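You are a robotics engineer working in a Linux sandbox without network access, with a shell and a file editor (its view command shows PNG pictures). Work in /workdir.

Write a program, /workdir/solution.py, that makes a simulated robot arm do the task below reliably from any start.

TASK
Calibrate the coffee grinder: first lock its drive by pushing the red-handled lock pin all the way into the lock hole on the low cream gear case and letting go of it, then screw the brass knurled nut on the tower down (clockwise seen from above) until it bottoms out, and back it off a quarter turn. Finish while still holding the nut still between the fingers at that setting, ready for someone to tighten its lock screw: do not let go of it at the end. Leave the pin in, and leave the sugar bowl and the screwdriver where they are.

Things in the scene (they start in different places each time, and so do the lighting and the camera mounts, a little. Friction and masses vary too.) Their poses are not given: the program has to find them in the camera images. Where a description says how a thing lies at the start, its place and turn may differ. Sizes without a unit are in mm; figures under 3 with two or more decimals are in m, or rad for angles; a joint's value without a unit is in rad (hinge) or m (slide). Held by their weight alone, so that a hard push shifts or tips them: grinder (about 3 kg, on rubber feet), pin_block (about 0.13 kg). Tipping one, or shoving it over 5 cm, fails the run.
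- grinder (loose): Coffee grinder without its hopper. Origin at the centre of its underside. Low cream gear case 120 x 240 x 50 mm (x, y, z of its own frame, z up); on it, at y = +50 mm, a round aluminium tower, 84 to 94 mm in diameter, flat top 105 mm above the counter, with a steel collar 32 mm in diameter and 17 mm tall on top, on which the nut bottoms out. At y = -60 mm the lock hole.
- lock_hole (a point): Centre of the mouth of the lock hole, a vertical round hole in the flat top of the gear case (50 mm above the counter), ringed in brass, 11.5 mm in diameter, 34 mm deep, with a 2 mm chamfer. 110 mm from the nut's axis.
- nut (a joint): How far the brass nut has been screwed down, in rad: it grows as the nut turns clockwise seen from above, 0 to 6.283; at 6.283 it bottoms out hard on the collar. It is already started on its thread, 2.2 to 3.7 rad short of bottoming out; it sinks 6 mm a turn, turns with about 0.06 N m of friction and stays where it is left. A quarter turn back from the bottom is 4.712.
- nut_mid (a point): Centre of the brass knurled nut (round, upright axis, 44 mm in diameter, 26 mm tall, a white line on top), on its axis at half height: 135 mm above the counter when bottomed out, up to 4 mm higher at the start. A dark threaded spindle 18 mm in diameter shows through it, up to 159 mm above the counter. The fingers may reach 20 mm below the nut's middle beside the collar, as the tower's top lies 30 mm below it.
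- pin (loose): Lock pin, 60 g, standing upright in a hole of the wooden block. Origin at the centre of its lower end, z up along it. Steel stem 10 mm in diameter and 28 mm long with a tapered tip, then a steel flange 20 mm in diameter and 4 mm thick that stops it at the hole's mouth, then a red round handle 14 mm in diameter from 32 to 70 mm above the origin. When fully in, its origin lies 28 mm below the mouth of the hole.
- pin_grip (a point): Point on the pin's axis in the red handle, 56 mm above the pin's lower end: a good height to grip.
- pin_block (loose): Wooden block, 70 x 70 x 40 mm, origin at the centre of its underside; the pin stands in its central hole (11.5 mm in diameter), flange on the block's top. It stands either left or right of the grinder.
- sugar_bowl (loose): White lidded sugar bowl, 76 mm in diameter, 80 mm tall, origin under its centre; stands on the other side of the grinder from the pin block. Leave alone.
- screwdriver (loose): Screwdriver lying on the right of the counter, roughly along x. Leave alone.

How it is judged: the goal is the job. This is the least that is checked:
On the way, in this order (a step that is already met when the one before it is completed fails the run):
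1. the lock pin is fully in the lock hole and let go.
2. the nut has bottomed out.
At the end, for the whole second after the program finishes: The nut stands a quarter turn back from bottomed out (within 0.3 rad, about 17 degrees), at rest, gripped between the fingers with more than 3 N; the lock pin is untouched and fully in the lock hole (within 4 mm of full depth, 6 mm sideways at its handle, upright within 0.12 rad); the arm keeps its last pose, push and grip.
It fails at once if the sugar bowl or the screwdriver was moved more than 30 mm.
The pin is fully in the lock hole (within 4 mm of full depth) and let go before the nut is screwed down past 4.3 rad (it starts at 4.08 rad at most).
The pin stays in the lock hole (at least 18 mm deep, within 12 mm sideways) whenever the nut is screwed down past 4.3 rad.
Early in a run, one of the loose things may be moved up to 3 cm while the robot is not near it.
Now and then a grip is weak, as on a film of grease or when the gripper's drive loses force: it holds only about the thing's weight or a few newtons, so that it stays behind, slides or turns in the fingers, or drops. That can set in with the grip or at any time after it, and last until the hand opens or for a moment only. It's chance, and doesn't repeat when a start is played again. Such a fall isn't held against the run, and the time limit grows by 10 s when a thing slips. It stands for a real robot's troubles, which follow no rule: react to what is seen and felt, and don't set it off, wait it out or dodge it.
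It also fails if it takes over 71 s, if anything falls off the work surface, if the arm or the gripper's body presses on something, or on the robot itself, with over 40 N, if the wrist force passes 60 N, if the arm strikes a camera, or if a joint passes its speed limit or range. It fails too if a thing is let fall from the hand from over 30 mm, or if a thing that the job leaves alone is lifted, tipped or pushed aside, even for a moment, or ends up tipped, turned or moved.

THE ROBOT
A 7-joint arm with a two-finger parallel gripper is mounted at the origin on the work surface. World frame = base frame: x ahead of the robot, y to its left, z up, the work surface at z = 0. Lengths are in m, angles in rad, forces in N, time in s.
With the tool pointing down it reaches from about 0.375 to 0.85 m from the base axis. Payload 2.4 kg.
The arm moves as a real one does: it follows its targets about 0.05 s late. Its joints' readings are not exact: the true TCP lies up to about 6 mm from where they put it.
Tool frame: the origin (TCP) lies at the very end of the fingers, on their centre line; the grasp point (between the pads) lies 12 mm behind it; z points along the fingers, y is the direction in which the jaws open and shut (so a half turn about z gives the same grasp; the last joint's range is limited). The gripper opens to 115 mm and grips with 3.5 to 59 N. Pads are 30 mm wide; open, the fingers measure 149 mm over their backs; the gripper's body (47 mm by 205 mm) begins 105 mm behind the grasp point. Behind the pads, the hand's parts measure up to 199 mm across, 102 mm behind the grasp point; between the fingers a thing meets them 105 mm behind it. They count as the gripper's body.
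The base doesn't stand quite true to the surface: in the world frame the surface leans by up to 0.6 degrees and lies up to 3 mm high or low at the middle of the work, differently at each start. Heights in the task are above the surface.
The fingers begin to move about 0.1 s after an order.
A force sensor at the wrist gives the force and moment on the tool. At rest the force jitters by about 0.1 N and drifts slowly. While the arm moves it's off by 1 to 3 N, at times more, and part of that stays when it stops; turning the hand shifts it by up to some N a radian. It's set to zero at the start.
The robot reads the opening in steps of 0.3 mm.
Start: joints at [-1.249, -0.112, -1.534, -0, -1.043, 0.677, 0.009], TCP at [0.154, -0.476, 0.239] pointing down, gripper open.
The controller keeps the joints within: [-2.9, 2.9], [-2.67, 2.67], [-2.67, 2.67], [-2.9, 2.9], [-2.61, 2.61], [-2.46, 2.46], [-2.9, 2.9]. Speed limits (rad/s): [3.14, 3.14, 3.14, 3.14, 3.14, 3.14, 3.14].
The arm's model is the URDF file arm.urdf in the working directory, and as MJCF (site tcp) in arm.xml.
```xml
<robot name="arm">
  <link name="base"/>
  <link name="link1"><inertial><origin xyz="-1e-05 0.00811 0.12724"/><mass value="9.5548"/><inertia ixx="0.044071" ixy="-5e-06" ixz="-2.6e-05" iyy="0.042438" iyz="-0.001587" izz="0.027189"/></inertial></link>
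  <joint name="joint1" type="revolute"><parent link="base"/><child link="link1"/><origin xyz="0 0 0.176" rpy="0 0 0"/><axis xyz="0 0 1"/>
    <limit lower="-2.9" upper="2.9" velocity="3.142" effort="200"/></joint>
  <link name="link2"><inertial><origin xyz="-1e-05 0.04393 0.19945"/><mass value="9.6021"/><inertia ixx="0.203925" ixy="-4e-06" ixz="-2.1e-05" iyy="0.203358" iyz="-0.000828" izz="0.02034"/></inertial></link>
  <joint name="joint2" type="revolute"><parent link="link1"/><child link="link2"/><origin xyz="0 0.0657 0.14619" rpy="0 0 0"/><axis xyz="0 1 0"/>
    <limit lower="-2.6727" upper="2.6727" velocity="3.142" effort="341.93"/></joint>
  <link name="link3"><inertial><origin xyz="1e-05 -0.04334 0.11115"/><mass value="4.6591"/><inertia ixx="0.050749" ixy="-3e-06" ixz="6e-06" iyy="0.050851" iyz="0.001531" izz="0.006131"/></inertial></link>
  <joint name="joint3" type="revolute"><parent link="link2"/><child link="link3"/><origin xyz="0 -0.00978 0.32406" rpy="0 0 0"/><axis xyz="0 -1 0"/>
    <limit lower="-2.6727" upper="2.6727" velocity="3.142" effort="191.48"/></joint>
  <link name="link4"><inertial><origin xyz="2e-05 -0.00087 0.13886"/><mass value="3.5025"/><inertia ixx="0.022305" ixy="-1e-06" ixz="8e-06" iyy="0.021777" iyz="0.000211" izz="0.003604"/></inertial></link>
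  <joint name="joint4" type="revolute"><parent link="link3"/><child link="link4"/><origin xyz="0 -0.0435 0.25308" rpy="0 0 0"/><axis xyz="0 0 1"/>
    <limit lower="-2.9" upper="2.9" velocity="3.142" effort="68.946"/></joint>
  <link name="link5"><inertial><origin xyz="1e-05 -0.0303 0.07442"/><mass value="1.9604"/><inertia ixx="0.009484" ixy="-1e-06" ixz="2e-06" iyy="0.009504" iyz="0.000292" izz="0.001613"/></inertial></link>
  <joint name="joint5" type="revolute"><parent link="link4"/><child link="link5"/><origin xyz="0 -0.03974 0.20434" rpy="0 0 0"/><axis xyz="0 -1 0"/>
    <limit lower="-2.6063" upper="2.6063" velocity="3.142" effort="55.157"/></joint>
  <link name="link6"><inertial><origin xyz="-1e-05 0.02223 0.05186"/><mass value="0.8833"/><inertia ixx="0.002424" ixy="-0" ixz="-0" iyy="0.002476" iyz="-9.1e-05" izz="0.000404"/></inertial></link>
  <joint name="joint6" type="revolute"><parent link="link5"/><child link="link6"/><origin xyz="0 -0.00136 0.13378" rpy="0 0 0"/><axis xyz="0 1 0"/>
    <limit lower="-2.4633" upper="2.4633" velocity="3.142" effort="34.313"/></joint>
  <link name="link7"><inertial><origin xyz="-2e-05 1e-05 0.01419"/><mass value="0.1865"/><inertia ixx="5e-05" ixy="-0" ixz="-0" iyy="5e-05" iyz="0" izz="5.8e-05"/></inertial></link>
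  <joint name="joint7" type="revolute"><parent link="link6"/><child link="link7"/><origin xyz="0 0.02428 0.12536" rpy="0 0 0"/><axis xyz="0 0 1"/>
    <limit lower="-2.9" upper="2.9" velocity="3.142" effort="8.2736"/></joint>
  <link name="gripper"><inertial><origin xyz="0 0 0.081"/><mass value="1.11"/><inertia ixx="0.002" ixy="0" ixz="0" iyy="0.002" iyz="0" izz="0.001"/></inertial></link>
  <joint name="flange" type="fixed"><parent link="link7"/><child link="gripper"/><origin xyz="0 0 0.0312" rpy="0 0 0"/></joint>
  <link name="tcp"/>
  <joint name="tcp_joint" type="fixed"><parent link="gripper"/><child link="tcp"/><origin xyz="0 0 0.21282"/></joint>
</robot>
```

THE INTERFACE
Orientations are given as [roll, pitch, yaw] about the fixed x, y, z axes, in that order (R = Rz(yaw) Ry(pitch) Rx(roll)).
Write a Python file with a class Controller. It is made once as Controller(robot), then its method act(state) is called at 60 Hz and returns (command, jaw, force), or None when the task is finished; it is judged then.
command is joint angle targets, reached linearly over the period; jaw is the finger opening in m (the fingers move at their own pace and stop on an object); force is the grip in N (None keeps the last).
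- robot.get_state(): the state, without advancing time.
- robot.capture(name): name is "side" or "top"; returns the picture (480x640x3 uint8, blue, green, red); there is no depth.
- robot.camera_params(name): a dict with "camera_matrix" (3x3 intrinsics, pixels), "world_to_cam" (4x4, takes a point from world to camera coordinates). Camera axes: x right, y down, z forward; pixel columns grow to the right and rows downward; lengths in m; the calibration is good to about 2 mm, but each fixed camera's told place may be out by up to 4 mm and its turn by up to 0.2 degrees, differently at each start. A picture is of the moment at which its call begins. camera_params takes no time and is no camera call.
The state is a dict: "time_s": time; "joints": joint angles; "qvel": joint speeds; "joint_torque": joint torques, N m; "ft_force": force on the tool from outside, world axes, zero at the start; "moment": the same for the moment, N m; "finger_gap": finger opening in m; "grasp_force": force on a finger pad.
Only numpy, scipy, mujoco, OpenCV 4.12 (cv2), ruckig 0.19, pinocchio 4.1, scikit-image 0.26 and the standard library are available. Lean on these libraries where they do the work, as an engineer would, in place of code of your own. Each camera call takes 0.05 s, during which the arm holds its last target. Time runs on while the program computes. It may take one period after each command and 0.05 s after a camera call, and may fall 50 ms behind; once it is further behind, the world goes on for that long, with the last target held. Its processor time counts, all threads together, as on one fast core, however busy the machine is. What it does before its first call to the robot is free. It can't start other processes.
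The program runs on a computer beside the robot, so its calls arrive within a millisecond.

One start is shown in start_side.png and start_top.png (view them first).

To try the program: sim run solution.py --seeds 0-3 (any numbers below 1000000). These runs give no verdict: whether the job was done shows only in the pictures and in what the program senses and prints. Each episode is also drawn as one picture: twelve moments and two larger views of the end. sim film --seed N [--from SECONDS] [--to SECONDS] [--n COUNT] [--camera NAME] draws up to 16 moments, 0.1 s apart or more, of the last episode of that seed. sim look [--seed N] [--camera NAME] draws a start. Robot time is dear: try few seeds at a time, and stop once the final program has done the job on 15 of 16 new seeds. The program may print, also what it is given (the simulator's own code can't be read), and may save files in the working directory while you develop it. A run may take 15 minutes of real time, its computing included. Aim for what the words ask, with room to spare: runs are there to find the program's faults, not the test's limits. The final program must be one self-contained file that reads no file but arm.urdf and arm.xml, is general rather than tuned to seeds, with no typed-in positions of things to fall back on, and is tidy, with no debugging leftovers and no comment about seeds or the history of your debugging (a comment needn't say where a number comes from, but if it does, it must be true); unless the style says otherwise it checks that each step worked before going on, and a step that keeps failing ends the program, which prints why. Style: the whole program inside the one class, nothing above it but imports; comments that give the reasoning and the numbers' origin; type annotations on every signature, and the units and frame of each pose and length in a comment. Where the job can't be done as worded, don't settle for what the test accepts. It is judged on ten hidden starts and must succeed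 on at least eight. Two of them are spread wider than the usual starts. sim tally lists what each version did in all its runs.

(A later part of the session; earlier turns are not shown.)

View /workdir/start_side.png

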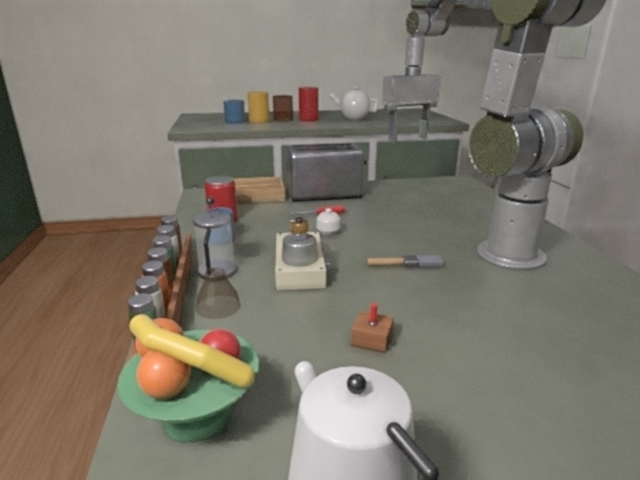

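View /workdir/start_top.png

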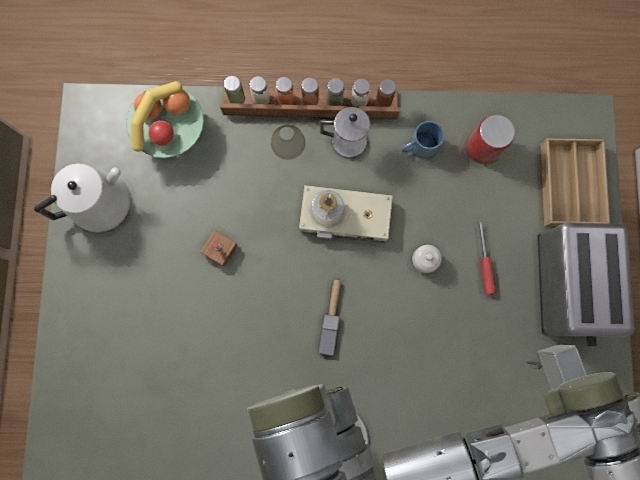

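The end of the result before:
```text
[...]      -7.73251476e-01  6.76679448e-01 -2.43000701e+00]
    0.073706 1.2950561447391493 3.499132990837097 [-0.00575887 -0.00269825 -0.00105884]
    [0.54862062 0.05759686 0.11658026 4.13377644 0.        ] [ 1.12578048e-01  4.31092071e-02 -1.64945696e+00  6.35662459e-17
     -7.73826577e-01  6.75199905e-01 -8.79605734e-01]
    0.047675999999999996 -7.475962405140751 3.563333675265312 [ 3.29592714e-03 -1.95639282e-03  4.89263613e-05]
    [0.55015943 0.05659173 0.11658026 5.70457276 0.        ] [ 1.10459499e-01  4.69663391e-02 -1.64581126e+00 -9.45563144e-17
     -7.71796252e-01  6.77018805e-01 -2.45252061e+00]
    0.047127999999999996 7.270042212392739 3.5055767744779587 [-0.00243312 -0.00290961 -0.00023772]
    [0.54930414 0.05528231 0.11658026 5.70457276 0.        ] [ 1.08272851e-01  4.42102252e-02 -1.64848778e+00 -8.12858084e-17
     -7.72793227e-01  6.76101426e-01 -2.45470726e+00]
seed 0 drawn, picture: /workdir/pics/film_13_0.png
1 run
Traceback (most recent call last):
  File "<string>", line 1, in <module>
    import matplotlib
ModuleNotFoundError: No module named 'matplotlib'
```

```bash
cd /workdir; cat > show.py <<'E'
import pickle,numpy as np,sys
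np.set_printoptions(precision=2,suppress=True,linewidth=220,floatmode='fixed',sign=' ')
L=pickle.load(open(sys.argv[1],'rb')); a,b,k=float(sys.argv[2]),float(sys.argv[3]),int(sys.argv[4])
for l in [l for l in L if a<=l['time_s']<=b][::k]:
    print('%5.2f %-8s'%(l['time_s'],l['tag'][:8]),'cmd',l['pose'][:3]*1e3,'err',(l['tcp']-l['pose'][:3])*1e3,'F',l['ft_force'],'M %5.2f %5.2f %6.3f'%tuple(l['moment']),'q7 %.3f %.3f t%.2f'%(l['qc'][6],l['joints'][6],l['joint_torque'][6]),'gap %.1f g %.1f'%(l['finger_gap']*1e3,l['grasp_force']))
E
python show.py data/log.pkl 0 27 9
```

View /workdir/pics/film_13_0.png

```text
 0.00          cmd [ 152.61 -469.87  230.08] err [ 0.00  0.00  0.00] F [ 0.00  0.00  0.00] M -0.00 -0.00 -0.003 q7 0.009 0.009 t0.02 gap 115.4 g 0.0
 0.25 go       cmd [ 158.23 -464.24  230.90] err [ -6.95   3.68 -11.09] F [-0.85 -0.56 -4.49] M -0.09  0.10 -0.015 q7 -0.004 0.005 t-0.38 gap 112.6 g 0.0
 0.40 go       cmd [ 191.36 -430.49  231.88] err [-15.11 -14.56  -4.39] F [-3.04 -2.84  1.32] M -0.27  0.10 -0.008 q7 -0.076 -0.050 t-0.42 gap 95.9 g 0.0
 0.55 go       cmd [ 241.83 -365.64  232.87] err [-16.49 -21.01  -4.13] F [-1.09 -0.02 -3.26] M -0.07  0.02 -0.002 q7 -0.190 -0.159 t-0.40 gap 77.3 g 0.0
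 0.70 go       cmd [ 293.09 -290.70  233.85] err [-15.89 -20.70  -1.78] F [-3.71 -0.06 -0.20] M  0.06  0.08 -0.000 q7 -0.280 -0.257 t-0.36 gap 58.6 g 0.0
 0.85 go       cmd [ 344.35 -215.70  234.84] err [-14.41 -21.59  -1.07] F [-1.36 -3.15  0.05] M -0.03  0.02 -0.011 q7 -0.355 -0.334 t-0.38 gap 40.0 g 0.0
 1.00 go       cmd [ 395.61 -140.70  235.82] err [-18.46 -19.35  -2.66] F [-2.70 -0.37 -2.14] M  0.04  0.14 -0.019 q7 -0.433 -0.409 t-0.35 gap 21.6 g 0.0
 1.15 go       cmd [446.87 -65.70 236.81] err [-18.74 -20.01  -2.84] F [-1.94 -1.64 -0.50] M -0.03  0.11 -0.031 q7 -0.534 -0.503 t-0.41 gap 3.6 g 0.0
 1.30 go       cmd [ 498.12    6.34  237.79] err [-19.39 -18.02  -3.57] F [-5.46 -2.16 -1.11] M  0.03  0.12 -0.040 q7 -0.670 -0.628 t-0.47 gap 0.5 g 0.0
 1.45 go       cmd [ 541.84   54.07  238.77] err [-14.05  -7.71  -5.51] F [-1.58 -2.90 -0.49] M  0.11 -0.04 -0.041 q7 -0.808 -0.775 t-0.37 gap 0.5 g 0.0
 1.60 go       cmd [ 556.98   69.21  239.76] err [-3.99  0.91 -8.58] F [-0.03 -0.76 -0.97] M  0.10 -0.17 -0.038 q7 -0.859 -0.852 t-0.29 gap 0.5 g 0.0
 1.75 go       cmd [ 557.38   69.61  239.04] err [-3.47  0.68 -2.50] F [-3.09 -3.39 -0.31] M -0.13  0.15 -0.046 q7 -0.860 -0.860 t-0.28 gap 0.5 g 0.0
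 1.90 go       cmd [ 557.38   69.61  220.89] err [  2.23   1.29  12.84] F [-1.17 -3.87  1.91] M -0.12 -0.01 -0.049 q7 -0.860 -0.860 t-0.29 gap 0.5 g 0.0
 2.05 go       cmd [ 557.38   69.61  189.49] err [-1.13  0.95 10.85] F [-1.37 -3.61 -1.30] M -0.12  0.12 -0.044 q7 -0.860 -0.860 t-0.30 gap 0.5 g 0.0
 2.20 go       cmd [ 557.38   69.61  175.35] err [-3.27  0.75 -0.14] F [-4.49 -4.00 -2.23] M -0.11  0.20 -0.048 q7 -0.860 -0.860 t-0.30 gap 0.5 g 0.0
 2.35 settle   cmd [ 557.38   69.61  175.00] err [ 1.00  1.12 -0.98] F [-2.48 -3.68 -0.57] M -0.10  0.08 -0.037 q7 -0.860 -0.860 t-0.34 gap 0.5 g 0.0
 2.50 settle   cmd [ 557.38   69.61  175.00] err [ 0.46  0.94 -0.46] F [-2.94 -3.49 -0.57] M -0.08  0.12 -0.041 q7 -0.860 -0.860 t-0.29 gap 0.5 g 0.0
 2.65 settle   cmd [ 557.38   69.61  175.00] err [ 0.20  0.59 -0.14] F [-2.45 -3.47 -0.78] M -0.09  0.11 -0.044 q7 -0.860 -0.860 t-0.32 gap 0.5 g 0.0
 2.80 settle   cmd [ 557.38   69.61  175.00] err [ 0.09  0.24 -0.04] F [-2.48 -3.39 -0.95] M -0.08  0.11 -0.044 q7 -0.860 -0.860 t-0.29 gap 0.5 g 0.0
 2.95 settle   cmd [ 557.38   69.61  175.00] err [ 0.06 -0.03  0.00] F [-2.74 -3.43 -0.76] M -0.08  0.12 -0.046 q7 -0.860 -0.860 t-0.26 gap 0.5 g 0.0
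 3.10 down     cmd [ 557.38   69.61  173.00] err [ 0.20 -0.05  1.07] F [-2.13 -2.93 -0.29] M -0.08  0.08 -0.045 q7 -0.860 -0.860 t-0.26 gap 0.5 g 0.0
 3.25 down     cmd [ 557.38   69.61  170.75] err [-0.57 -0.16  0.75] F [-2.63 -3.65 -0.27] M -0.09  0.10 -0.048 q7 -0.860 -0.860 t-0.26 gap 0.5 g 0.0
 3.40 down     cmd [ 557.38   69.61  168.50] err [-0.64 -0.16  0.92] F [-3.03 -3.63 -0.33] M -0.09  0.11 -0.049 q7 -0.860 -0.860 t-0.28 gap 0.5 g 0.0
 3.55 down     cmd [ 557.38   69.61  166.25] err [-0.68 -0.18  1.03] F [-2.71 -3.58 -0.67] M -0.07  0.11 -0.039 q7 -0.860 -0.860 t-0.26 gap 0.5 g 0.0
 3.70 down     cmd [ 557.38   69.61  164.00] err [-0.39 -0.12  1.09] F [-2.82 -3.51 -0.46] M -0.08  0.10 -0.045 q7 -0.860 -0.860 t-0.27 gap 0.5 g 0.0
 3.85 down     cmd [ 557.38   69.61  161.75] err [-0.07 -0.08  1.21] F [-2.66 -3.58 -0.38] M -0.09  0.11 -0.042 q7 -0.860 -0.860 t-0.24 gap 0.5 g 0.0
 4.00 down     cmd [ 557.38   69.61  159.50] err [ 0.06 -0.07  1.28] F [-3.30 -3.09 -0.57] M -0.08  0.11 -0.040 q7 -0.860 -0.860 t-0.27 gap 0.5 g 0.0
 4.15 down     cmd [ 557.38   69.61  157.25] err [ 0.17 -0.07  1.40] F [-2.84 -3.41 -0.52] M -0.07  0.10 -0.042 q7 -0.860 -0.860 t-0.24 gap 0.5 g 0.0
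 4.30 down     cmd [ 557.38   69.61  155.00] err [ 0.25 -0.06  1.54] F [-2.56 -3.53 -0.41] M -0.08  0.11 -0.037 q7 -0.860 -0.860 t-0.25 gap 0.5 g 0.0
 4.45 down     cmd [ 557.38   69.61  152.75] err [ 0.34 -0.04  1.54] F [-2.50 -3.18 -0.75] M -0.08  0.11 -0.049 q7 -0.860 -0.860 t-0.23 gap 0.5 g 0.0
 4.60 down     cmd [ 557.38   69.61  150.50] err [ 0.03 -0.08  0.86] F [-2.56 -3.22 -0.53] M -0.09  0.11 -0.045 q7 -0.860 -0.860 t-0.22 gap 0.5 g 0.0
 4.75 hold     cmd [ 557.38   69.61  149.75] err [ 0.10  0.01  0.76] F [-4.96 -3.48  7.30] M -0.05  0.75 -0.052 q7 -0.860 -0.860 t-0.20 gap 0.5 g 3.9
 4.90 hold     cmd [ 557.38   69.61  149.75] err [ 0.18  0.02  0.75] F [-6.14 -3.24  7.77] M -0.06  1.05 -0.052 q7 -0.860 -0.860 t-0.24 gap 0.5 g 4.2
 5.05 hold     cmd [ 557.38   69.61  149.75] err [ 0.16  0.06  0.69] F [-6.58 -3.30  9.29] M -0.06  1.11 -0.059 q7 -0.860 -0.860 t-0.26 gap 0.5 g 4.9
 5.20 up       cmd [ 557.38   69.61  154.30] err [ 0.09  0.03 -3.83] F [-4.97 -3.31  7.54] M -0.03  0.70 -0.047 q7 -0.860 -0.860 t-0.22 gap 0.5 g 4.2
 5.35 up       cmd [ 557.38   69.61  160.55] err [-0.85 -0.22 -6.95] F [-3.31 -3.37 -0.26] M -0.09  0.18 -0.046 q7 -0.860 -0.860 t-0.22 gap 0.5 g 0.0
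 5.50 up       cmd [ 557.38   69.61  160.58] err [-0.42 -0.18 -2.91] F [-3.27 -3.86 -0.83] M -0.08  0.12 -0.043 q7 -0.860 -0.860 t-0.24 gap 0.8 g 0.0
 5.65 up       cmd [ 557.38   69.61  160.58] err [-1.06 -0.25 -1.62] F [-3.06 -3.40 -0.35] M -0.08  0.10 -0.047 q7 -0.860 -0.860 t-0.21 gap 15.9 g 0.0
 5.80 up       cmd [ 557.38   69.61  160.58] err [-0.84 -0.22 -0.52] F [-2.65 -3.46 -0.76] M -0.09  0.12 -0.041 q7 -0.860 -0.860 t-0.22 gap 34.2 g 0.0
 5.95 up       cmd [ 557.38   69.61  160.58] err [-0.39 -0.14 -0.22] F [-2.44 -3.53 -0.74] M -0.08  0.11 -0.040 q7 -0.860 -0.860 t-0.19 gap 52.9 g 0.0
 6.10 up       cmd [ 557.38   69.61  160.58] err [-0.16 -0.10 -0.03] F [-2.66 -3.11 -0.64] M -0.07  0.11 -0.051 q7 -0.860 -0.860 t-0.18 gap 71.5 g 0.0
 6.25 up       cmd [ 557.38   69.61  160.09] err [-0.05 -0.06  0.53] F [-2.87 -3.38 -0.72] M -0.08  0.11 -0.043 q7 -0.860 -0.860 t-0.17 gap 79.7 g 0.0
 6.40 up       cmd [ 557.38   69.61  145.79] err [  3.24   0.18  13.22] F [-3.13 -3.67  1.05] M -0.10  0.13 -0.046 q7 -0.860 -0.860 t-0.15 gap 80.0 g 0.0
 6.55 up       cmd [ 557.38   69.61  122.57] err [ 0.96  0.03  8.83] F [-4.40 -4.89 -1.84] M -0.09  0.12 -0.047 q7 -0.860 -0.860 t-0.18 gap 80.0 g 0.0
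 6.70 up       cmd [ 557.38   69.61  116.58] err [-2.02 -0.33 -2.93] F [-2.41 -3.60 -1.85] M -0.09  0.16 -0.036 q7 -0.860 -0.860 t-0.17 gap 80.0 g 0.0
 6.85 rest     cmd [ 557.38   69.61  116.58] err [ 1.62  0.08 -1.11] F [-1.89 -3.56 -0.15] M -0.08  0.08 -0.049 q7 -0.860 -0.860 t-0.15 gap 80.0 g 0.0
 7.00 rest     cmd [ 557.38   69.61  116.58] err [ 0.15 -0.10 -1.27] F [-2.81 -3.19 -0.52] M -0.09  0.11 -0.037 q7 -0.860 -0.860 t-0.17 gap 80.0 g 0.0
 7.15 pinch    cmd [ 557.38   69.61  116.58] err [ 0.31 -0.05 -0.27] F [-2.90 -3.29 -0.48] M -0.08  0.11 -0.047 q7 -0.860 -0.860 t-0.16 gap 78.6 g 0.0
 7.30 pinch    cmd [ 557.38   69.61  116.58] err [ 0.13 -0.07 -0.10] F [-2.71 -3.30 -0.69] M -0.08  0.11 -0.043 q7 -0.860 -0.860 t-0.15 gap 62.5 g 0.0
 7.45 pinch    cmd [ 557.38   69.61  116.58] err [ 3.13 -1.20  0.25] F [ 3.42 -7.34 -5.40] M -0.98 -1.15  0.022 q7 -0.860 -0.861 t-0.12 gap 44.4 g 3.3
 7.60 pinch    cmd [ 557.38   69.61  116.58] err [ 3.81 -1.00  0.22] F [ 3.45 -7.22 -4.57] M -0.87 -1.19  0.042 q7 -0.860 -0.861 t-0.11 gap 43.0 g 3.3
 7.75 pinch    cmd [ 557.38   69.61  116.58] err [ 4.00 -0.96  0.22] F [ 2.95 -7.06 -4.15] M -0.88 -1.14  0.031 q7 -0.860 -0.861 t-0.08 gap 42.7 g 3.3
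 7.90 pinch    cmd [ 557.38   69.61  116.58] err [ 4.17 -0.93  0.23] F [ 3.17 -6.92 -4.30] M -0.88 -1.14  0.031 q7 -0.860 -0.861 t-0.10 gap 42.5 g 3.3
 8.05 open     cmd [ 557.38   69.61  116.58] err [ 4.17 -0.94  0.25] F [ 3.31 -6.95 -4.87] M -0.87 -1.15  0.037 q7 -0.860 -0.861 t-0.06 gap 42.5 g 3.3
 8.20 open     cmd [ 557.38   69.61  116.58] err [ 1.99  0.17  0.14] F [-2.03 -2.22 -0.94] M  0.11 -0.14  0.001 q7 -0.860 -0.860 t-0.07 gap 48.2 g 0.5
 8.35 open     cmd [ 557.38   69.61  116.58] err [ 0.45 -0.32  0.22] F [-3.36 -4.06 -0.01] M -0.09  0.14 -0.050 q7 -0.860 -0.860 t-0.10 gap 65.8 g 0.0
 8.50 turn     cmd [ 557.38   69.62  116.58] err [ 0.44 -0.42  0.15] F [-2.58 -3.45 -0.54] M -0.09  0.11 -0.057 q7 -0.865 -0.860 t-0.38 gap 74.5 g 0.0
 8.65 turn     cmd [ 557.34   69.64  116.58] err [ 0.33 -0.52  0.10] F [-2.69 -5.28 -1.32] M -0.11  0.10 -0.057 q7 -0.959 -0.919 t-0.52 gap 75.1 g 0.0
 8.80 turn     cmd [ 557.24   69.70  116.58] err [ 0.44 -0.55  0.14] F [-1.64 -3.92 -1.07] M -0.13  0.09 -0.044 q7 -1.201 -1.123 t-0.63 gap 75.1 g 0.0
 8.95 turn     cmd [ 557.12   69.78  116.58] err [ 0.37 -0.65  0.11] F [-3.49 -5.67 -1.19] M -0.14  0.07 -0.054 q7 -1.501 -1.416 t-0.58 gap 75.1 g 0.0
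 9.10 turn     cmd [ 557.00   69.86  116.58] err [ 0.36 -0.70  0.14] F [-1.77 -5.20 -0.64] M -0.14  0.05 -0.045 q7 -1.801 -1.716 t-0.59 gap 75.1 g 0.0
 9.25 turn     cmd [ 556.88   69.94  116.58] err [-0.52 -0.75  0.05] F [-2.36 -4.53 -0.04] M -0.08  0.40 -0.035 q7 -2.099 -2.016 t-0.61 gap 75.1 g 0.4
 9.40 turn     cmd [ 556.78   70.01  116.58] err [-4.08 -1.42 -0.96] F [-5.29 -5.41  1.20] M -0.26  1.08 -0.182 q7 -2.337 -2.280 t-0.51 gap 75.1 g 1.7
 9.55 turn     cmd [ 556.74   70.03  116.58] err [-5.35 -2.08 -1.02] F [-4.72 -6.88  1.03] M -0.72  1.29 -0.201 q7 -2.426 -2.411 t-0.42 gap 75.1 g 2.5
 9.70 rest     cmd [ 556.74   70.03  116.58] err [-5.39 -2.23 -1.01] F [-4.89 -7.69  1.34] M -0.87  1.27 -0.197 q7 -2.430 -2.428 t-0.49 gap 75.1 g 2.8
 9.85 rest     cmd [ 556.74   70.03  116.58] err [-5.42 -2.23 -1.03] F [-4.70 -7.62  1.45] M -0.88  1.27 -0.204 q7 -2.430 -2.428 t-0.47 gap 75.1 g 2.8
10.00 pinch    cmd [ 556.74   70.03  116.58] err [-5.40 -2.22 -1.02] F [-4.74 -7.76  1.30] M -0.88  1.27 -0.196 q7 -2.430 -2.428 t-0.45 gap 75.1 g 2.8
10.15 pinch    cmd [ 556.74   70.03  116.58] err [-5.78 -2.76 -1.06] F [-4.95 -9.02  1.65] M -1.28  1.32 -0.182 q7 -2.430 -2.428 t-0.47 gap 73.7 g 3.5
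10.30 pinch    cmd [ 556.74   70.03  116.58] err [-5.79 -2.75 -1.05] F [-4.98 -9.43  1.81] M -1.25  1.33 -0.197 q7 -2.430 -2.428 t-0.47 gap 73.7 g 3.5
10.45 pinch    cmd [ 556.74   70.03  116.58] err [-5.80 -2.77 -1.06] F [-5.12 -9.07  1.52] M -1.26  1.34 -0.196 q7 -2.430 -2.428 t-0.46 gap 73.7 g 3.5
10.60 pinch    cmd [ 556.74   70.03  116.58] err [-5.79 -2.77 -1.07] F [-4.82 -9.07  1.90] M -1.25  1.32 -0.184 q7 -2.430 -2.428 t-0.43 gap 73.7 g 3.5
10.75 pinch    cmd [ 556.74   70.03  116.58] err [-5.79 -2.71 -1.07] F [-5.28 -9.10  1.77] M -1.25  1.32 -0.184 q7 -2.430 -2.428 t-0.48 gap 73.7 g 3.5
10.90 pinch    cmd [ 556.74   70.03  116.58] err [-5.77 -2.71 -1.06] F [-4.90 -9.03  1.81] M -1.24  1.32 -0.189 q7 -2.430 -2.428 t-0.46 gap 73.7 g 3.5
11.05 open     cmd [ 556.74   70.03  116.58] err [-5.63 -2.52 -1.05] F [-4.24 -8.06  1.67] M -1.08  1.27 -0.194 q7 -2.430 -2.428 t-0.46 gap 74.3 g 3.3
11.20 open     cmd [ 556.74   70.03  116.58] err [-5.41 -2.25 -1.01] F [-4.45 -7.45  1.08] M -0.87  1.17 -0.191 q7 -2.430 -2.428 t-0.45 gap 75.1 g 2.7
11.35 turn     cmd [ 556.74   70.03  116.58] err [-5.44 -2.24 -1.02] F [-4.53 -7.57  0.80] M -0.87  1.15 -0.182 q7 -2.430 -2.428 t-0.47 gap 75.1 g 2.7
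11.50 turn     cmd [ 556.54   69.73  116.58] err [-4.69 -2.08 -0.97] F [-3.24 -8.41 -1.00] M -1.02  0.84 -0.112 q7 -2.392 -2.413 t0.35 gap 75.1 g 2.6
11.65 turn     cmd [ 555.61   68.30  116.58] err [-2.60 -0.12 -0.46] F [ 0.59 -4.93  0.45] M -0.16  0.02 -0.023 q7 -2.214 -2.279 t0.61 gap 75.1 g 0.1
11.80 turn     cmd [ 554.12   66.01  116.58] err [-1.80  0.64  0.03] F [-0.60 -4.91 -0.11] M -0.14  0.01 -0.043 q7 -1.929 -2.013 t0.59 gap 75.1 g 0.0
11.95 turn     cmd [ 552.57   63.64  116.58] err [-1.56  0.76  0.14] F [ 0.75 -5.55 -1.21] M -0.13  0.05 -0.057 q7 -1.633 -1.717 t0.57 gap 75.1 g 0.0
12.10 turn     cmd [ 551.02   61.26  116.58] err [-1.45  0.80  0.18] F [-1.70 -4.40 -1.34] M -0.12  0.07 -0.044 q7 -1.337 -1.421 t0.62 gap 75.1 g 0.0
12.25 turn     cmd [ 549.56   59.04  116.58] err [-1.50  0.70  0.21] F [-2.24 -2.74 -0.71] M -0.10  0.10 -0.060 q7 -1.059 -1.132 t0.47 gap 75.1 g 0.0
12.40 turn     cmd [ 548.75   57.80  116.58] err [-1.83  0.28  0.24] F [-3.52 -3.11 -1.28] M -0.08  0.11 -0.060 q7 -0.904 -0.936 t0.31 gap 75.1 g 0.0
12.55 turn     cmd [ 548.62   57.60  116.58] err [-2.13  0.04  0.16] F [-2.60 -3.13 -0.30] M -0.09  0.09 -0.040 q7 -0.880 -0.882 t0.31 gap 75.1 g 0.0
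12.70 rest     cmd [ 548.62   57.60  116.58] err [-1.72 -0.02  0.01] F [-2.53 -3.34 -0.64] M -0.07  0.09 -0.036 q7 -0.880 -0.880 t0.29 gap 75.1 g 0.0
12.85 rest     cmd [ 548.62   57.60  116.58] err [-1.31 -0.10 -0.09] F [-2.88 -3.31 -0.52] M -0.08  0.10 -0.039 q7 -0.880 -0.880 t0.32 gap 75.1 g 0.0
13.00 pinch    cmd [ 548.62   57.60  116.58] err [-0.56 -0.09 -0.00] F [-2.55 -3.60 -0.57] M -0.08  0.10 -0.039 q7 -0.880 -0.880 t0.33 gap 72.3 g 0.0
13.15 pinch    cmd [ 548.62   57.60  116.58] err [-0.20 -0.14 -0.02] F [-3.35 -3.77  0.23] M -0.53 -0.31 -0.039 q7 -0.880 -0.880 t0.29 gap 55.6 g 2.8
13.30 pinch    cmd [ 548.62   57.60  116.58] err [ 2.89 -1.82  0.03] F [ 1.16 -9.52 -5.27] M -1.37 -0.69 -0.101 q7 -0.880 -0.879 t0.27 gap 48.5 g 3.4
13.45 pinch    cmd [ 548.62   57.60  116.58] err [ 3.07 -1.78  0.04] F [ 1.06 -8.86 -4.35] M -1.35 -0.76 -0.103 q7 -0.880 -0.879 t0.28 gap 48.2 g 3.5
13.60 pinch    cmd [ 548.62   57.60  116.58] err [ 3.12 -1.80  0.05] F [ 1.33 -9.22 -4.94] M -1.35 -0.79 -0.084 q7 -0.880 -0.879 t0.28 gap 48.0 g 3.5
13.75 pinch    cmd [ 548.62   57.60  116.58] err [ 3.14 -1.83  0.05] F [ 1.45 -9.15 -4.79] M -1.34 -0.80 -0.087 q7 -0.880 -0.879 t0.23 gap 48.0 g 3.5
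13.90 open     cmd [ 548.62   57.60  116.58] err [ 3.15 -1.84  0.04] F [ 1.48 -9.27 -4.71] M -1.33 -0.81 -0.091 q7 -0.880 -0.879 t0.28 gap 48.0 g 3.5
14.05 open     cmd [ 548.62   57.60  116.58] err [ 1.40 -0.02  0.06] F [-4.14 -1.96 -0.69] M  0.04  0.23 -0.045 q7 -0.880 -0.880 t0.26 gap 55.6 g 0.0
14.20 open     cmd [ 548.62   57.60  116.58] err [ 1.83 -0.21  0.01] F [-2.43 -2.77 -0.82] M -0.03  0.08 -0.047 q7 -0.880 -0.880 t0.27 gap 72.3 g 0.0
14.35 turn     cmd [ 548.63   57.59  116.58] err [ 1.50 -0.41  0.15] F [-2.67 -3.24 -0.56] M -0.06  0.11 -0.076 q7 -0.888 -0.880 t-0.39 gap 74.8 g 0.0
14.50 turn     cmd [ 548.74   57.52  116.58] err [ 1.22 -0.45  0.21] F [-2.35 -2.82  0.12] M -0.08  0.10 -0.052 q7 -0.999 -0.953 t-0.53 gap 75.1 g 0.0
14.65 turn     cmd [ 548.99   57.36  116.58] err [ 0.88 -0.34  0.10] F [-2.74 -4.54 -0.25] M -0.10  0.09 -0.048 q7 -1.255 -1.173 t-0.66 gap 75.1 g 0.0
14.80 turn     cmd [ 549.28   57.17  116.58] err [ 0.55 -0.17  0.10] F [-1.96 -4.65  0.19] M -0.13  0.08 -0.047 q7 -1.555 -1.469 t-0.57 gap 75.1 g 0.0
14.95 turn     cmd [ 549.58   56.97  116.58] err [ 0.32  0.04  0.15] F [-1.58 -5.35 -0.72] M -0.14  0.05 -0.045 q7 -1.855 -1.770 t-0.56 gap 75.1 g 0.0
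15.10 turn     cmd [ 549.87   56.78  116.58] err [ 0.02  0.21  0.16] F [-0.56 -3.69  0.37] M -0.13  0.03 -0.047 q7 -2.153 -2.070 t-0.55 gap 75.1 g 0.0
15.25 turn     cmd [ 550.09   56.64  116.58] err [-0.21  0.36  0.14] F [ 0.66 -4.15 -0.73] M -0.13  0.01 -0.026 q7 -2.377 -2.326 t-0.35 gap 75.1 g 0.0
15.40 turn     cmd [ 550.16   56.59  116.58] err [-0.29  0.41  0.12] F [ 0.64 -4.69 -0.31] M -0.13  0.00 -0.027 q7 -2.451 -2.440 t-0.26 gap 75.1 g 0.0
15.55 rest     cmd [ 550.16   56.59  116.58] err [-0.59  0.39  0.12] F [ 0.54 -4.86 -0.76] M -0.13  0.02 -0.042 q7 -2.453 -2.452 t-0.30 gap 75.1 g 0.0
15.70 rest     cmd [ 550.16   56.59  116.58] err [-0.38  0.41  0.07] F [ 0.69 -4.50 -0.48] M -0.12 -0.00 -0.041 q7 -2.453 -2.452 t-0.32 gap 75.1 g 0.0
15.85 pinch    cmd [ 550.16   56.59  116.58] err [-0.06  0.10 -0.02] F [ 0.68 -4.32 -0.53] M -0.12 -0.00 -0.038 q7 -2.453 -2.452 t-0.30 gap 75.1 g 0.0
16.00 pinch    cmd [ 550.16   56.59  116.58] err [ 0.04 -0.04 -0.06] F [ 0.83 -4.31 -0.62] M -0.11 -0.00 -0.038 q7 -2.453 -2.452 t-0.31 gap 63.6 g 0.0
16.15 pinch    cmd [ 550.16   56.59  116.58] err [-2.39 -2.99 -0.24] F [ -1.43 -12.97   0.95] M -1.97  0.51 -0.020 q7 -2.453 -2.453 t-0.27 gap 47.1 g 3.7
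16.30 pinch    cmd [ 550.16   56.59  116.58] err [-2.49 -2.97 -0.25] F [ -1.17 -12.33   1.21] M -1.86  0.45 -0.023 q7 -2.453 -2.453 t-0.25 gap 47.1 g 3.5
16.45 pinch    cmd [ 550.16   56.59  116.58] err [-2.45 -2.93 -0.23] F [ -1.50 -11.83   1.15] M -1.81  0.44 -0.023 q7 -2.453 -2.453 t-0.26 gap 47.1 g 3.5
16.60 pinch    cmd [ 550.16   56.59  116.58] err [-2.40 -2.88 -0.21] F [ -1.12 -11.72   1.37] M -1.79  0.42 -0.016 q7 -2.453 -2.453 t-0.27 gap 47.1 g 3.5
16.75 pinch    cmd [ 550.16   56.59  116.58] err [-2.40 -2.85 -0.23] F [ -1.31 -11.30   1.17] M -1.79  0.42 -0.024 q7 -2.453 -2.453 t-0.26 gap 47.4 g 3.5
16.90 open     cmd [ 550.16   56.59  116.58] err [-1.96 -2.30 -0.20] F [ 0.46 -8.68  0.63] M -1.07  0.20 -0.032 q7 -2.453 -2.453 t-0.24 gap 48.8 g 1.8
17.05 open     cmd [ 550.16   56.59  116.58] err [-1.41 -1.48 -0.25] F [ 1.35 -5.63 -0.28] M -0.21 -0.05 -0.039 q7 -2.453 -2.453 t-0.23 gap 64.9 g 0.0
17.20 turn     cmd [ 550.12   56.53  116.58] err [-1.35 -1.24 -0.08] F [ 0.92 -5.31 -0.68] M -0.17 -0.01 -0.040 q7 -2.453 -2.453 t-0.24 gap 74.5 g 0.0
17.35 grip     cmd [ 549.30   55.28  116.58] err [-0.06  0.22 -0.04] F [ 0.82 -4.94 -0.87] M -0.16 -0.02 -0.035 q7 -2.455 -2.454 t-0.31 gap 75.1 g 0.0
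17.50 grip     cmd [ 549.30   55.28  116.58] err [ 0.16  0.33 -0.03] F [ 0.55 -4.84 -0.68] M -0.15 -0.00 -0.034 q7 -2.455 -2.455 t-0.29 gap 70.7 g 0.0
17.65 grip     cmd [ 549.30   55.28  116.58] err [ 0.23  0.41 -0.06] F [ 0.53 -4.61 -1.17] M -0.13  0.01 -0.036 q7 -2.455 -2.455 t-0.34 gap 53.4 g 0.0
17.80 grip     cmd [ 549.30   55.28  116.58] err [-2.20 -3.10 -0.30] F [ -4.02 -14.97   3.42] M -2.77  1.09 -0.064 q7 -2.455 -2.455 t-0.28 gap 43.3 g 30.0
17.95 grip     cmd [ 549.30   55.28  116.58] err [-2.18 -3.16 -0.30] F [ -4.05 -13.27   3.30] M -2.33  1.09 -0.035 q7 -2.455 -2.455 t-0.25 gap 43.3 g 30.0
18.10 grip     cmd [ 549.30   55.28  116.58] err [-2.19 -3.14 -0.29] F [ -3.83 -13.69   3.18] M -2.36  1.08 -0.046 q7 -2.455 -2.455 t-0.27 gap 43.3 g 30.0
18.25 grip     cmd [ 549.30   55.28  116.58] err [-2.19 -3.15 -0.31] F [ -3.99 -13.76   3.29] M -2.38  1.07 -0.044 q7 -2.455 -2.455 t-0.26 gap 43.3 g 30.0
18.40 screw    cmd [ 549.30   55.28  116.53] err [-2.16 -3.08 -0.27] F [ -3.56 -13.22   3.13] M -2.31  1.05 -0.019 q7 -2.401 -2.434 t0.49 gap 43.3 g 30.0
18.55 screw    cmd [ 549.30   55.28  116.41] err [-1.88 -2.73 -0.23] F [ -3.64 -12.23   1.85] M -2.04  0.87 -0.015 q7 -2.281 -2.317 t0.46 gap 43.3 g 30.0
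18.70 screw    cmd [ 549.30   55.28  116.30] err [-1.56 -2.41 -0.22] F [ -1.65 -11.55   0.75] M -1.77  0.66 -0.013 q7 -2.161 -2.197 t0.45 gap 43.3 g 30.0
18.85 screw    cmd [ 549.30   55.28  116.19] err [-1.23 -2.15 -0.21] F [-1.41 -9.68 -0.45] M -1.54  0.43  0.001 q7 -2.041 -2.077 t0.47 gap 43.3 g 30.0
19.00 screw    cmd [ 549.30   55.28  116.07] err [-0.87 -1.88 -0.21] F [ -0.78 -10.36  -1.38] M -1.34  0.27  0.006 q7 -1.921 -1.958 t0.45 gap 43.3 g 30.0
19.15 screw    cmd [ 549.30   55.28  115.96] err [-0.42 -1.72 -0.20] F [-0.22 -9.46 -1.95] M -1.16  0.16  0.014 q7 -1.801 -1.838 t0.49 gap 43.3 g 30.0
19.30 screw    cmd [ 549.30   55.28  115.84] err [ 0.01 -1.55 -0.19] F [-0.47 -8.37 -2.80] M -1.04  0.09  0.019 q7 -1.681 -1.718 t0.47 gap 43.3 g 30.0
19.45 screw    cmd [ 549.30   55.28  115.73] err [ 0.44 -1.45 -0.17] F [ 0.33 -7.44 -3.34] M -0.96 -0.02  0.028 q7 -1.561 -1.598 t0.50 gap 43.3 g 30.0
19.60 screw    cmd [ 549.30   55.28  115.61] err [ 0.91 -1.41 -0.17] F [ 1.77 -7.56 -4.84] M -0.90 -0.11  0.031 q7 -1.441 -1.478 t0.53 gap 43.3 g 30.0
19.75 screw    cmd [ 549.30   55.28  115.50] err [ 1.40 -1.40 -0.15] F [ 1.12 -8.29 -4.85] M -0.89 -0.22  0.037 q7 -1.321 -1.358 t0.49 gap 43.3 g 30.0
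19.90 screw    cmd [ 549.30   55.28  115.38] err [ 1.86 -1.45 -0.13] F [ 1.10 -8.70 -5.58] M -0.92 -0.35  0.040 q7 -1.201 -1.238 t0.51 gap 43.3 g 30.0
20.05 screw    cmd [ 549.30   55.28  115.27] err [ 2.14 -1.45 -0.06] F [ 1.87 -8.77 -6.36] M -0.90 -0.39  0.034 q7 -1.081 -1.118 t0.53 gap 43.3 g 30.0
20.20 screw    cmd [ 549.30   55.28  115.15] err [ 2.39 -1.49  0.05] F [ 1.92 -8.66 -5.13] M -0.92 -0.45  0.040 q7 -0.961 -0.998 t0.52 gap 43.3 g 30.0
20.35 screw    cmd [ 549.30   55.28  115.04] err [ 2.63 -1.56  0.17] F [ 1.54 -8.59 -5.51] M -0.99 -0.51  0.036 q7 -0.841 -0.878 t0.51 gap 43.3 g 30.0
20.50 screw    cmd [ 549.30   55.28  114.92] err [ 2.85 -1.71  0.27] F [ 1.33 -9.18 -5.41] M -1.11 -0.58  0.040 q7 -0.721 -0.758 t0.49 gap 43.3 g 30.0
20.65 screw    cmd [ 549.30   55.28  114.81] err [ 3.03 -1.91  0.34] F [ 2.08 -9.73 -5.28] M -1.28 -0.65  0.041 q7 -0.601 -0.638 t0.52 gap 43.3 g 30.0
20.80 screw    cmd [ 549.30   55.28  114.70] err [ 3.15 -2.13  0.44] F [  1.38 -10.51  -4.71] M -1.49 -0.69  0.041 q7 -0.481 -0.518 t0.51 gap 43.3 g 30.0
20.95 screw    cmd [ 549.30   55.28  114.58] err [ 3.27 -2.37  0.54] F [  1.14 -11.13  -4.31] M -1.73 -0.75  0.043 q7 -0.361 -0.398 t0.53 gap 43.3 g 30.0
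21.10 screw    cmd [ 549.30   55.28  114.47] err [ 3.30 -2.55  0.59] F [  2.23 -10.76  -4.87] M -1.79 -0.79  0.046 q7 -0.241 -0.278 t0.54 gap 43.3 g 30.0
21.25 screw    cmd [ 549.30   55.28  114.35] err [ 3.18 -1.62  0.20] F [ 2.86 -7.53 -6.62] M -0.99 -0.82  0.058 q7 -0.121 -0.158 t0.53 gap 43.3 g 30.0
21.40 screw    cmd [ 549.30   55.28  114.24] err [ 3.19 -2.00  0.25] F [ 1.96 -7.64 -6.63] M -1.30 -0.84  0.062 q7 -0.001 -0.038 t0.52 gap 43.3 g 30.0
21.55 screw    cmd [ 549.30   55.28  114.12] err [ 3.11 -2.36  0.31] F [ 0.79 -8.91 -5.78] M -1.64 -0.86  0.064 q7 0.119 0.082 t0.53 gap 43.3 g 30.0
21.70 screw    cmd [ 549.30   55.28  114.01] err [ 2.79 -1.46 -0.05] F [ 1.05 -6.22 -6.68] M -0.88 -0.82  0.051 q7 0.239 0.202 t0.51 gap 43.3 g 30.0
21.85 hold     cmd [ 549.30   55.28  113.92] err [ 2.70 -1.82 -0.06] F [ 2.62 -7.42 -6.69] M -1.21 -0.87  0.803 q7 0.332 0.311 t0.97 gap 43.3 g 30.0
22.00 hold     cmd [ 549.30   55.28  113.92] err [ 2.23 -1.15 -0.07] F [ 0.25 -4.09 -6.06] M -0.51 -0.54  0.795 q7 0.332 0.322 t1.16 gap 43.3 g 30.0
22.15 hold     cmd [ 549.30   55.28  113.92] err [ 2.22 -1.16 -0.09] F [ 0.20 -4.13 -6.19] M -0.52 -0.54  0.932 q7 0.332 0.325 t1.25 gap 43.3 g 30.0
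22.30 back     cmd [ 549.30   55.28  113.92] err [ 2.24 -1.17 -0.09] F [ 0.52 -4.29 -4.70] M -0.58 -0.58  0.983 q7 0.327 0.327 t1.03 gap 43.3 g 30.0
22.45 back     cmd [ 549.30   55.28  114.00] err [ 2.22 -0.98 -0.18] F [ 1.22 -3.97 -4.43] M -0.53 -0.72 -0.098 q7 0.246 0.286 t-0.52 gap 43.3 g 30.0
22.60 back     cmd [ 549.30   55.28  114.12] err [ 2.29 -0.53 -0.17] F [-0.03 -3.41 -3.17] M -0.29 -0.66 -0.087 q7 0.126 0.169 t-0.47 gap 43.3 g 30.0
22.75 back     cmd [ 549.30   55.28  114.23] err [ 2.29 -0.08 -0.18] F [ 0.45 -2.72 -2.26] M -0.07 -0.58 -0.089 q7 0.006 0.049 t-0.47 gap 43.3 g 30.0
22.90 back     cmd [ 549.30   55.28  114.34] err [ 2.21  0.40 -0.21] F [ 0.47 -1.70 -1.73] M  0.17 -0.52 -0.088 q7 -0.114 -0.071 t-0.46 gap 43.3 g 30.0
23.05 back     cmd [ 549.30   55.28  114.46] err [ 2.09  0.86 -0.22] F [-0.60 -1.96 -1.16] M  0.38 -0.43 -0.096 q7 -0.234 -0.191 t-0.48 gap 43.3 g 30.0
23.20 back     cmd [ 549.30   55.28  114.57] err [ 1.95  1.28 -0.19] F [-1.18 -0.53 -1.18] M  0.59 -0.28 -0.095 q7 -0.354 -0.311 t-0.46 gap 43.3 g 30.0
23.35 back     cmd [ 549.30   55.28  114.69] err [ 1.72  1.69 -0.21] F [-0.10  0.07 -0.79] M  0.79 -0.19 -0.100 q7 -0.474 -0.431 t-0.48 gap 43.3 g 30.0
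23.50 back     cmd [ 549.30   55.28  114.80] err [ 1.44  2.06 -0.22] F [-0.97  1.25 -0.49] M  0.95 -0.04 -0.109 q7 -0.594 -0.551 t-0.48 gap 43.3 g 30.0
23.65 back     cmd [ 549.30   55.28  114.92] err [ 1.14  2.39 -0.23] F [-1.79  0.56  0.52] M  1.08  0.11 -0.113 q7 -0.714 -0.670 t-0.52 gap 43.3 g 30.0
23.80 back     cmd [ 549.30   55.28  115.03] err [ 0.79  2.69 -0.23] F [-0.96  1.87  1.57] M  1.21  0.28 -0.113 q7 -0.834 -0.790 t-0.50 gap 43.3 g 30.0
23.95 back     cmd [ 549.30   55.28  115.15] err [ 0.38  2.94 -0.28] F [-1.18  1.39  2.47] M  1.32  0.46 -0.115 q7 -0.954 -0.910 t-0.53 gap 43.3 g 30.0
24.10 back     cmd [ 549.30   55.28  115.26] err [-0.03  3.16 -0.26] F [-2.84  2.68  3.70] M  1.38  0.63 -0.117 q7 -1.074 -1.030 t-0.49 gap 43.3 g 30.0
24.25 back     cmd [ 549.30   55.28  115.37] err [-0.45  3.30 -0.28] F [-2.68  2.60  4.97] M  1.43  0.81 -0.109 q7 -1.191 -1.150 t-0.47 gap 43.3 g 30.0
24.40 back     cmd [ 549.30   55.28  115.42] err [-0.71  3.38 -0.23] F [-3.84  2.34  5.13] M  1.43  0.90 -0.109 q7 -1.238 -1.224 t-0.35 gap 43.3 g 30.0
24.55 end      cmd [ 549.30   55.28  115.42] err [-0.74  3.37 -0.25] F [-3.49  2.29  5.08] M  1.44  0.87 -0.117 q7 -1.238 -1.229 t-0.37 gap 43.3 g 30.0
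24.70 end      cmd [ 549.30   55.28  115.42] err [-0.76  3.38 -0.24] F [-3.73  2.43  5.03] M  1.44  0.86 -0.112 q7 -1.238 -1.229 t-0.37 gap 43.3 g 30.0
24.85 end      cmd [ 549.30   55.28  115.42] err [-0.74  3.37 -0.25] F [-3.73  2.36  5.23] M  1.44  0.85 -0.113 q7 -1.238 -1.229 t-0.40 gap 43.3 g 30.0
```

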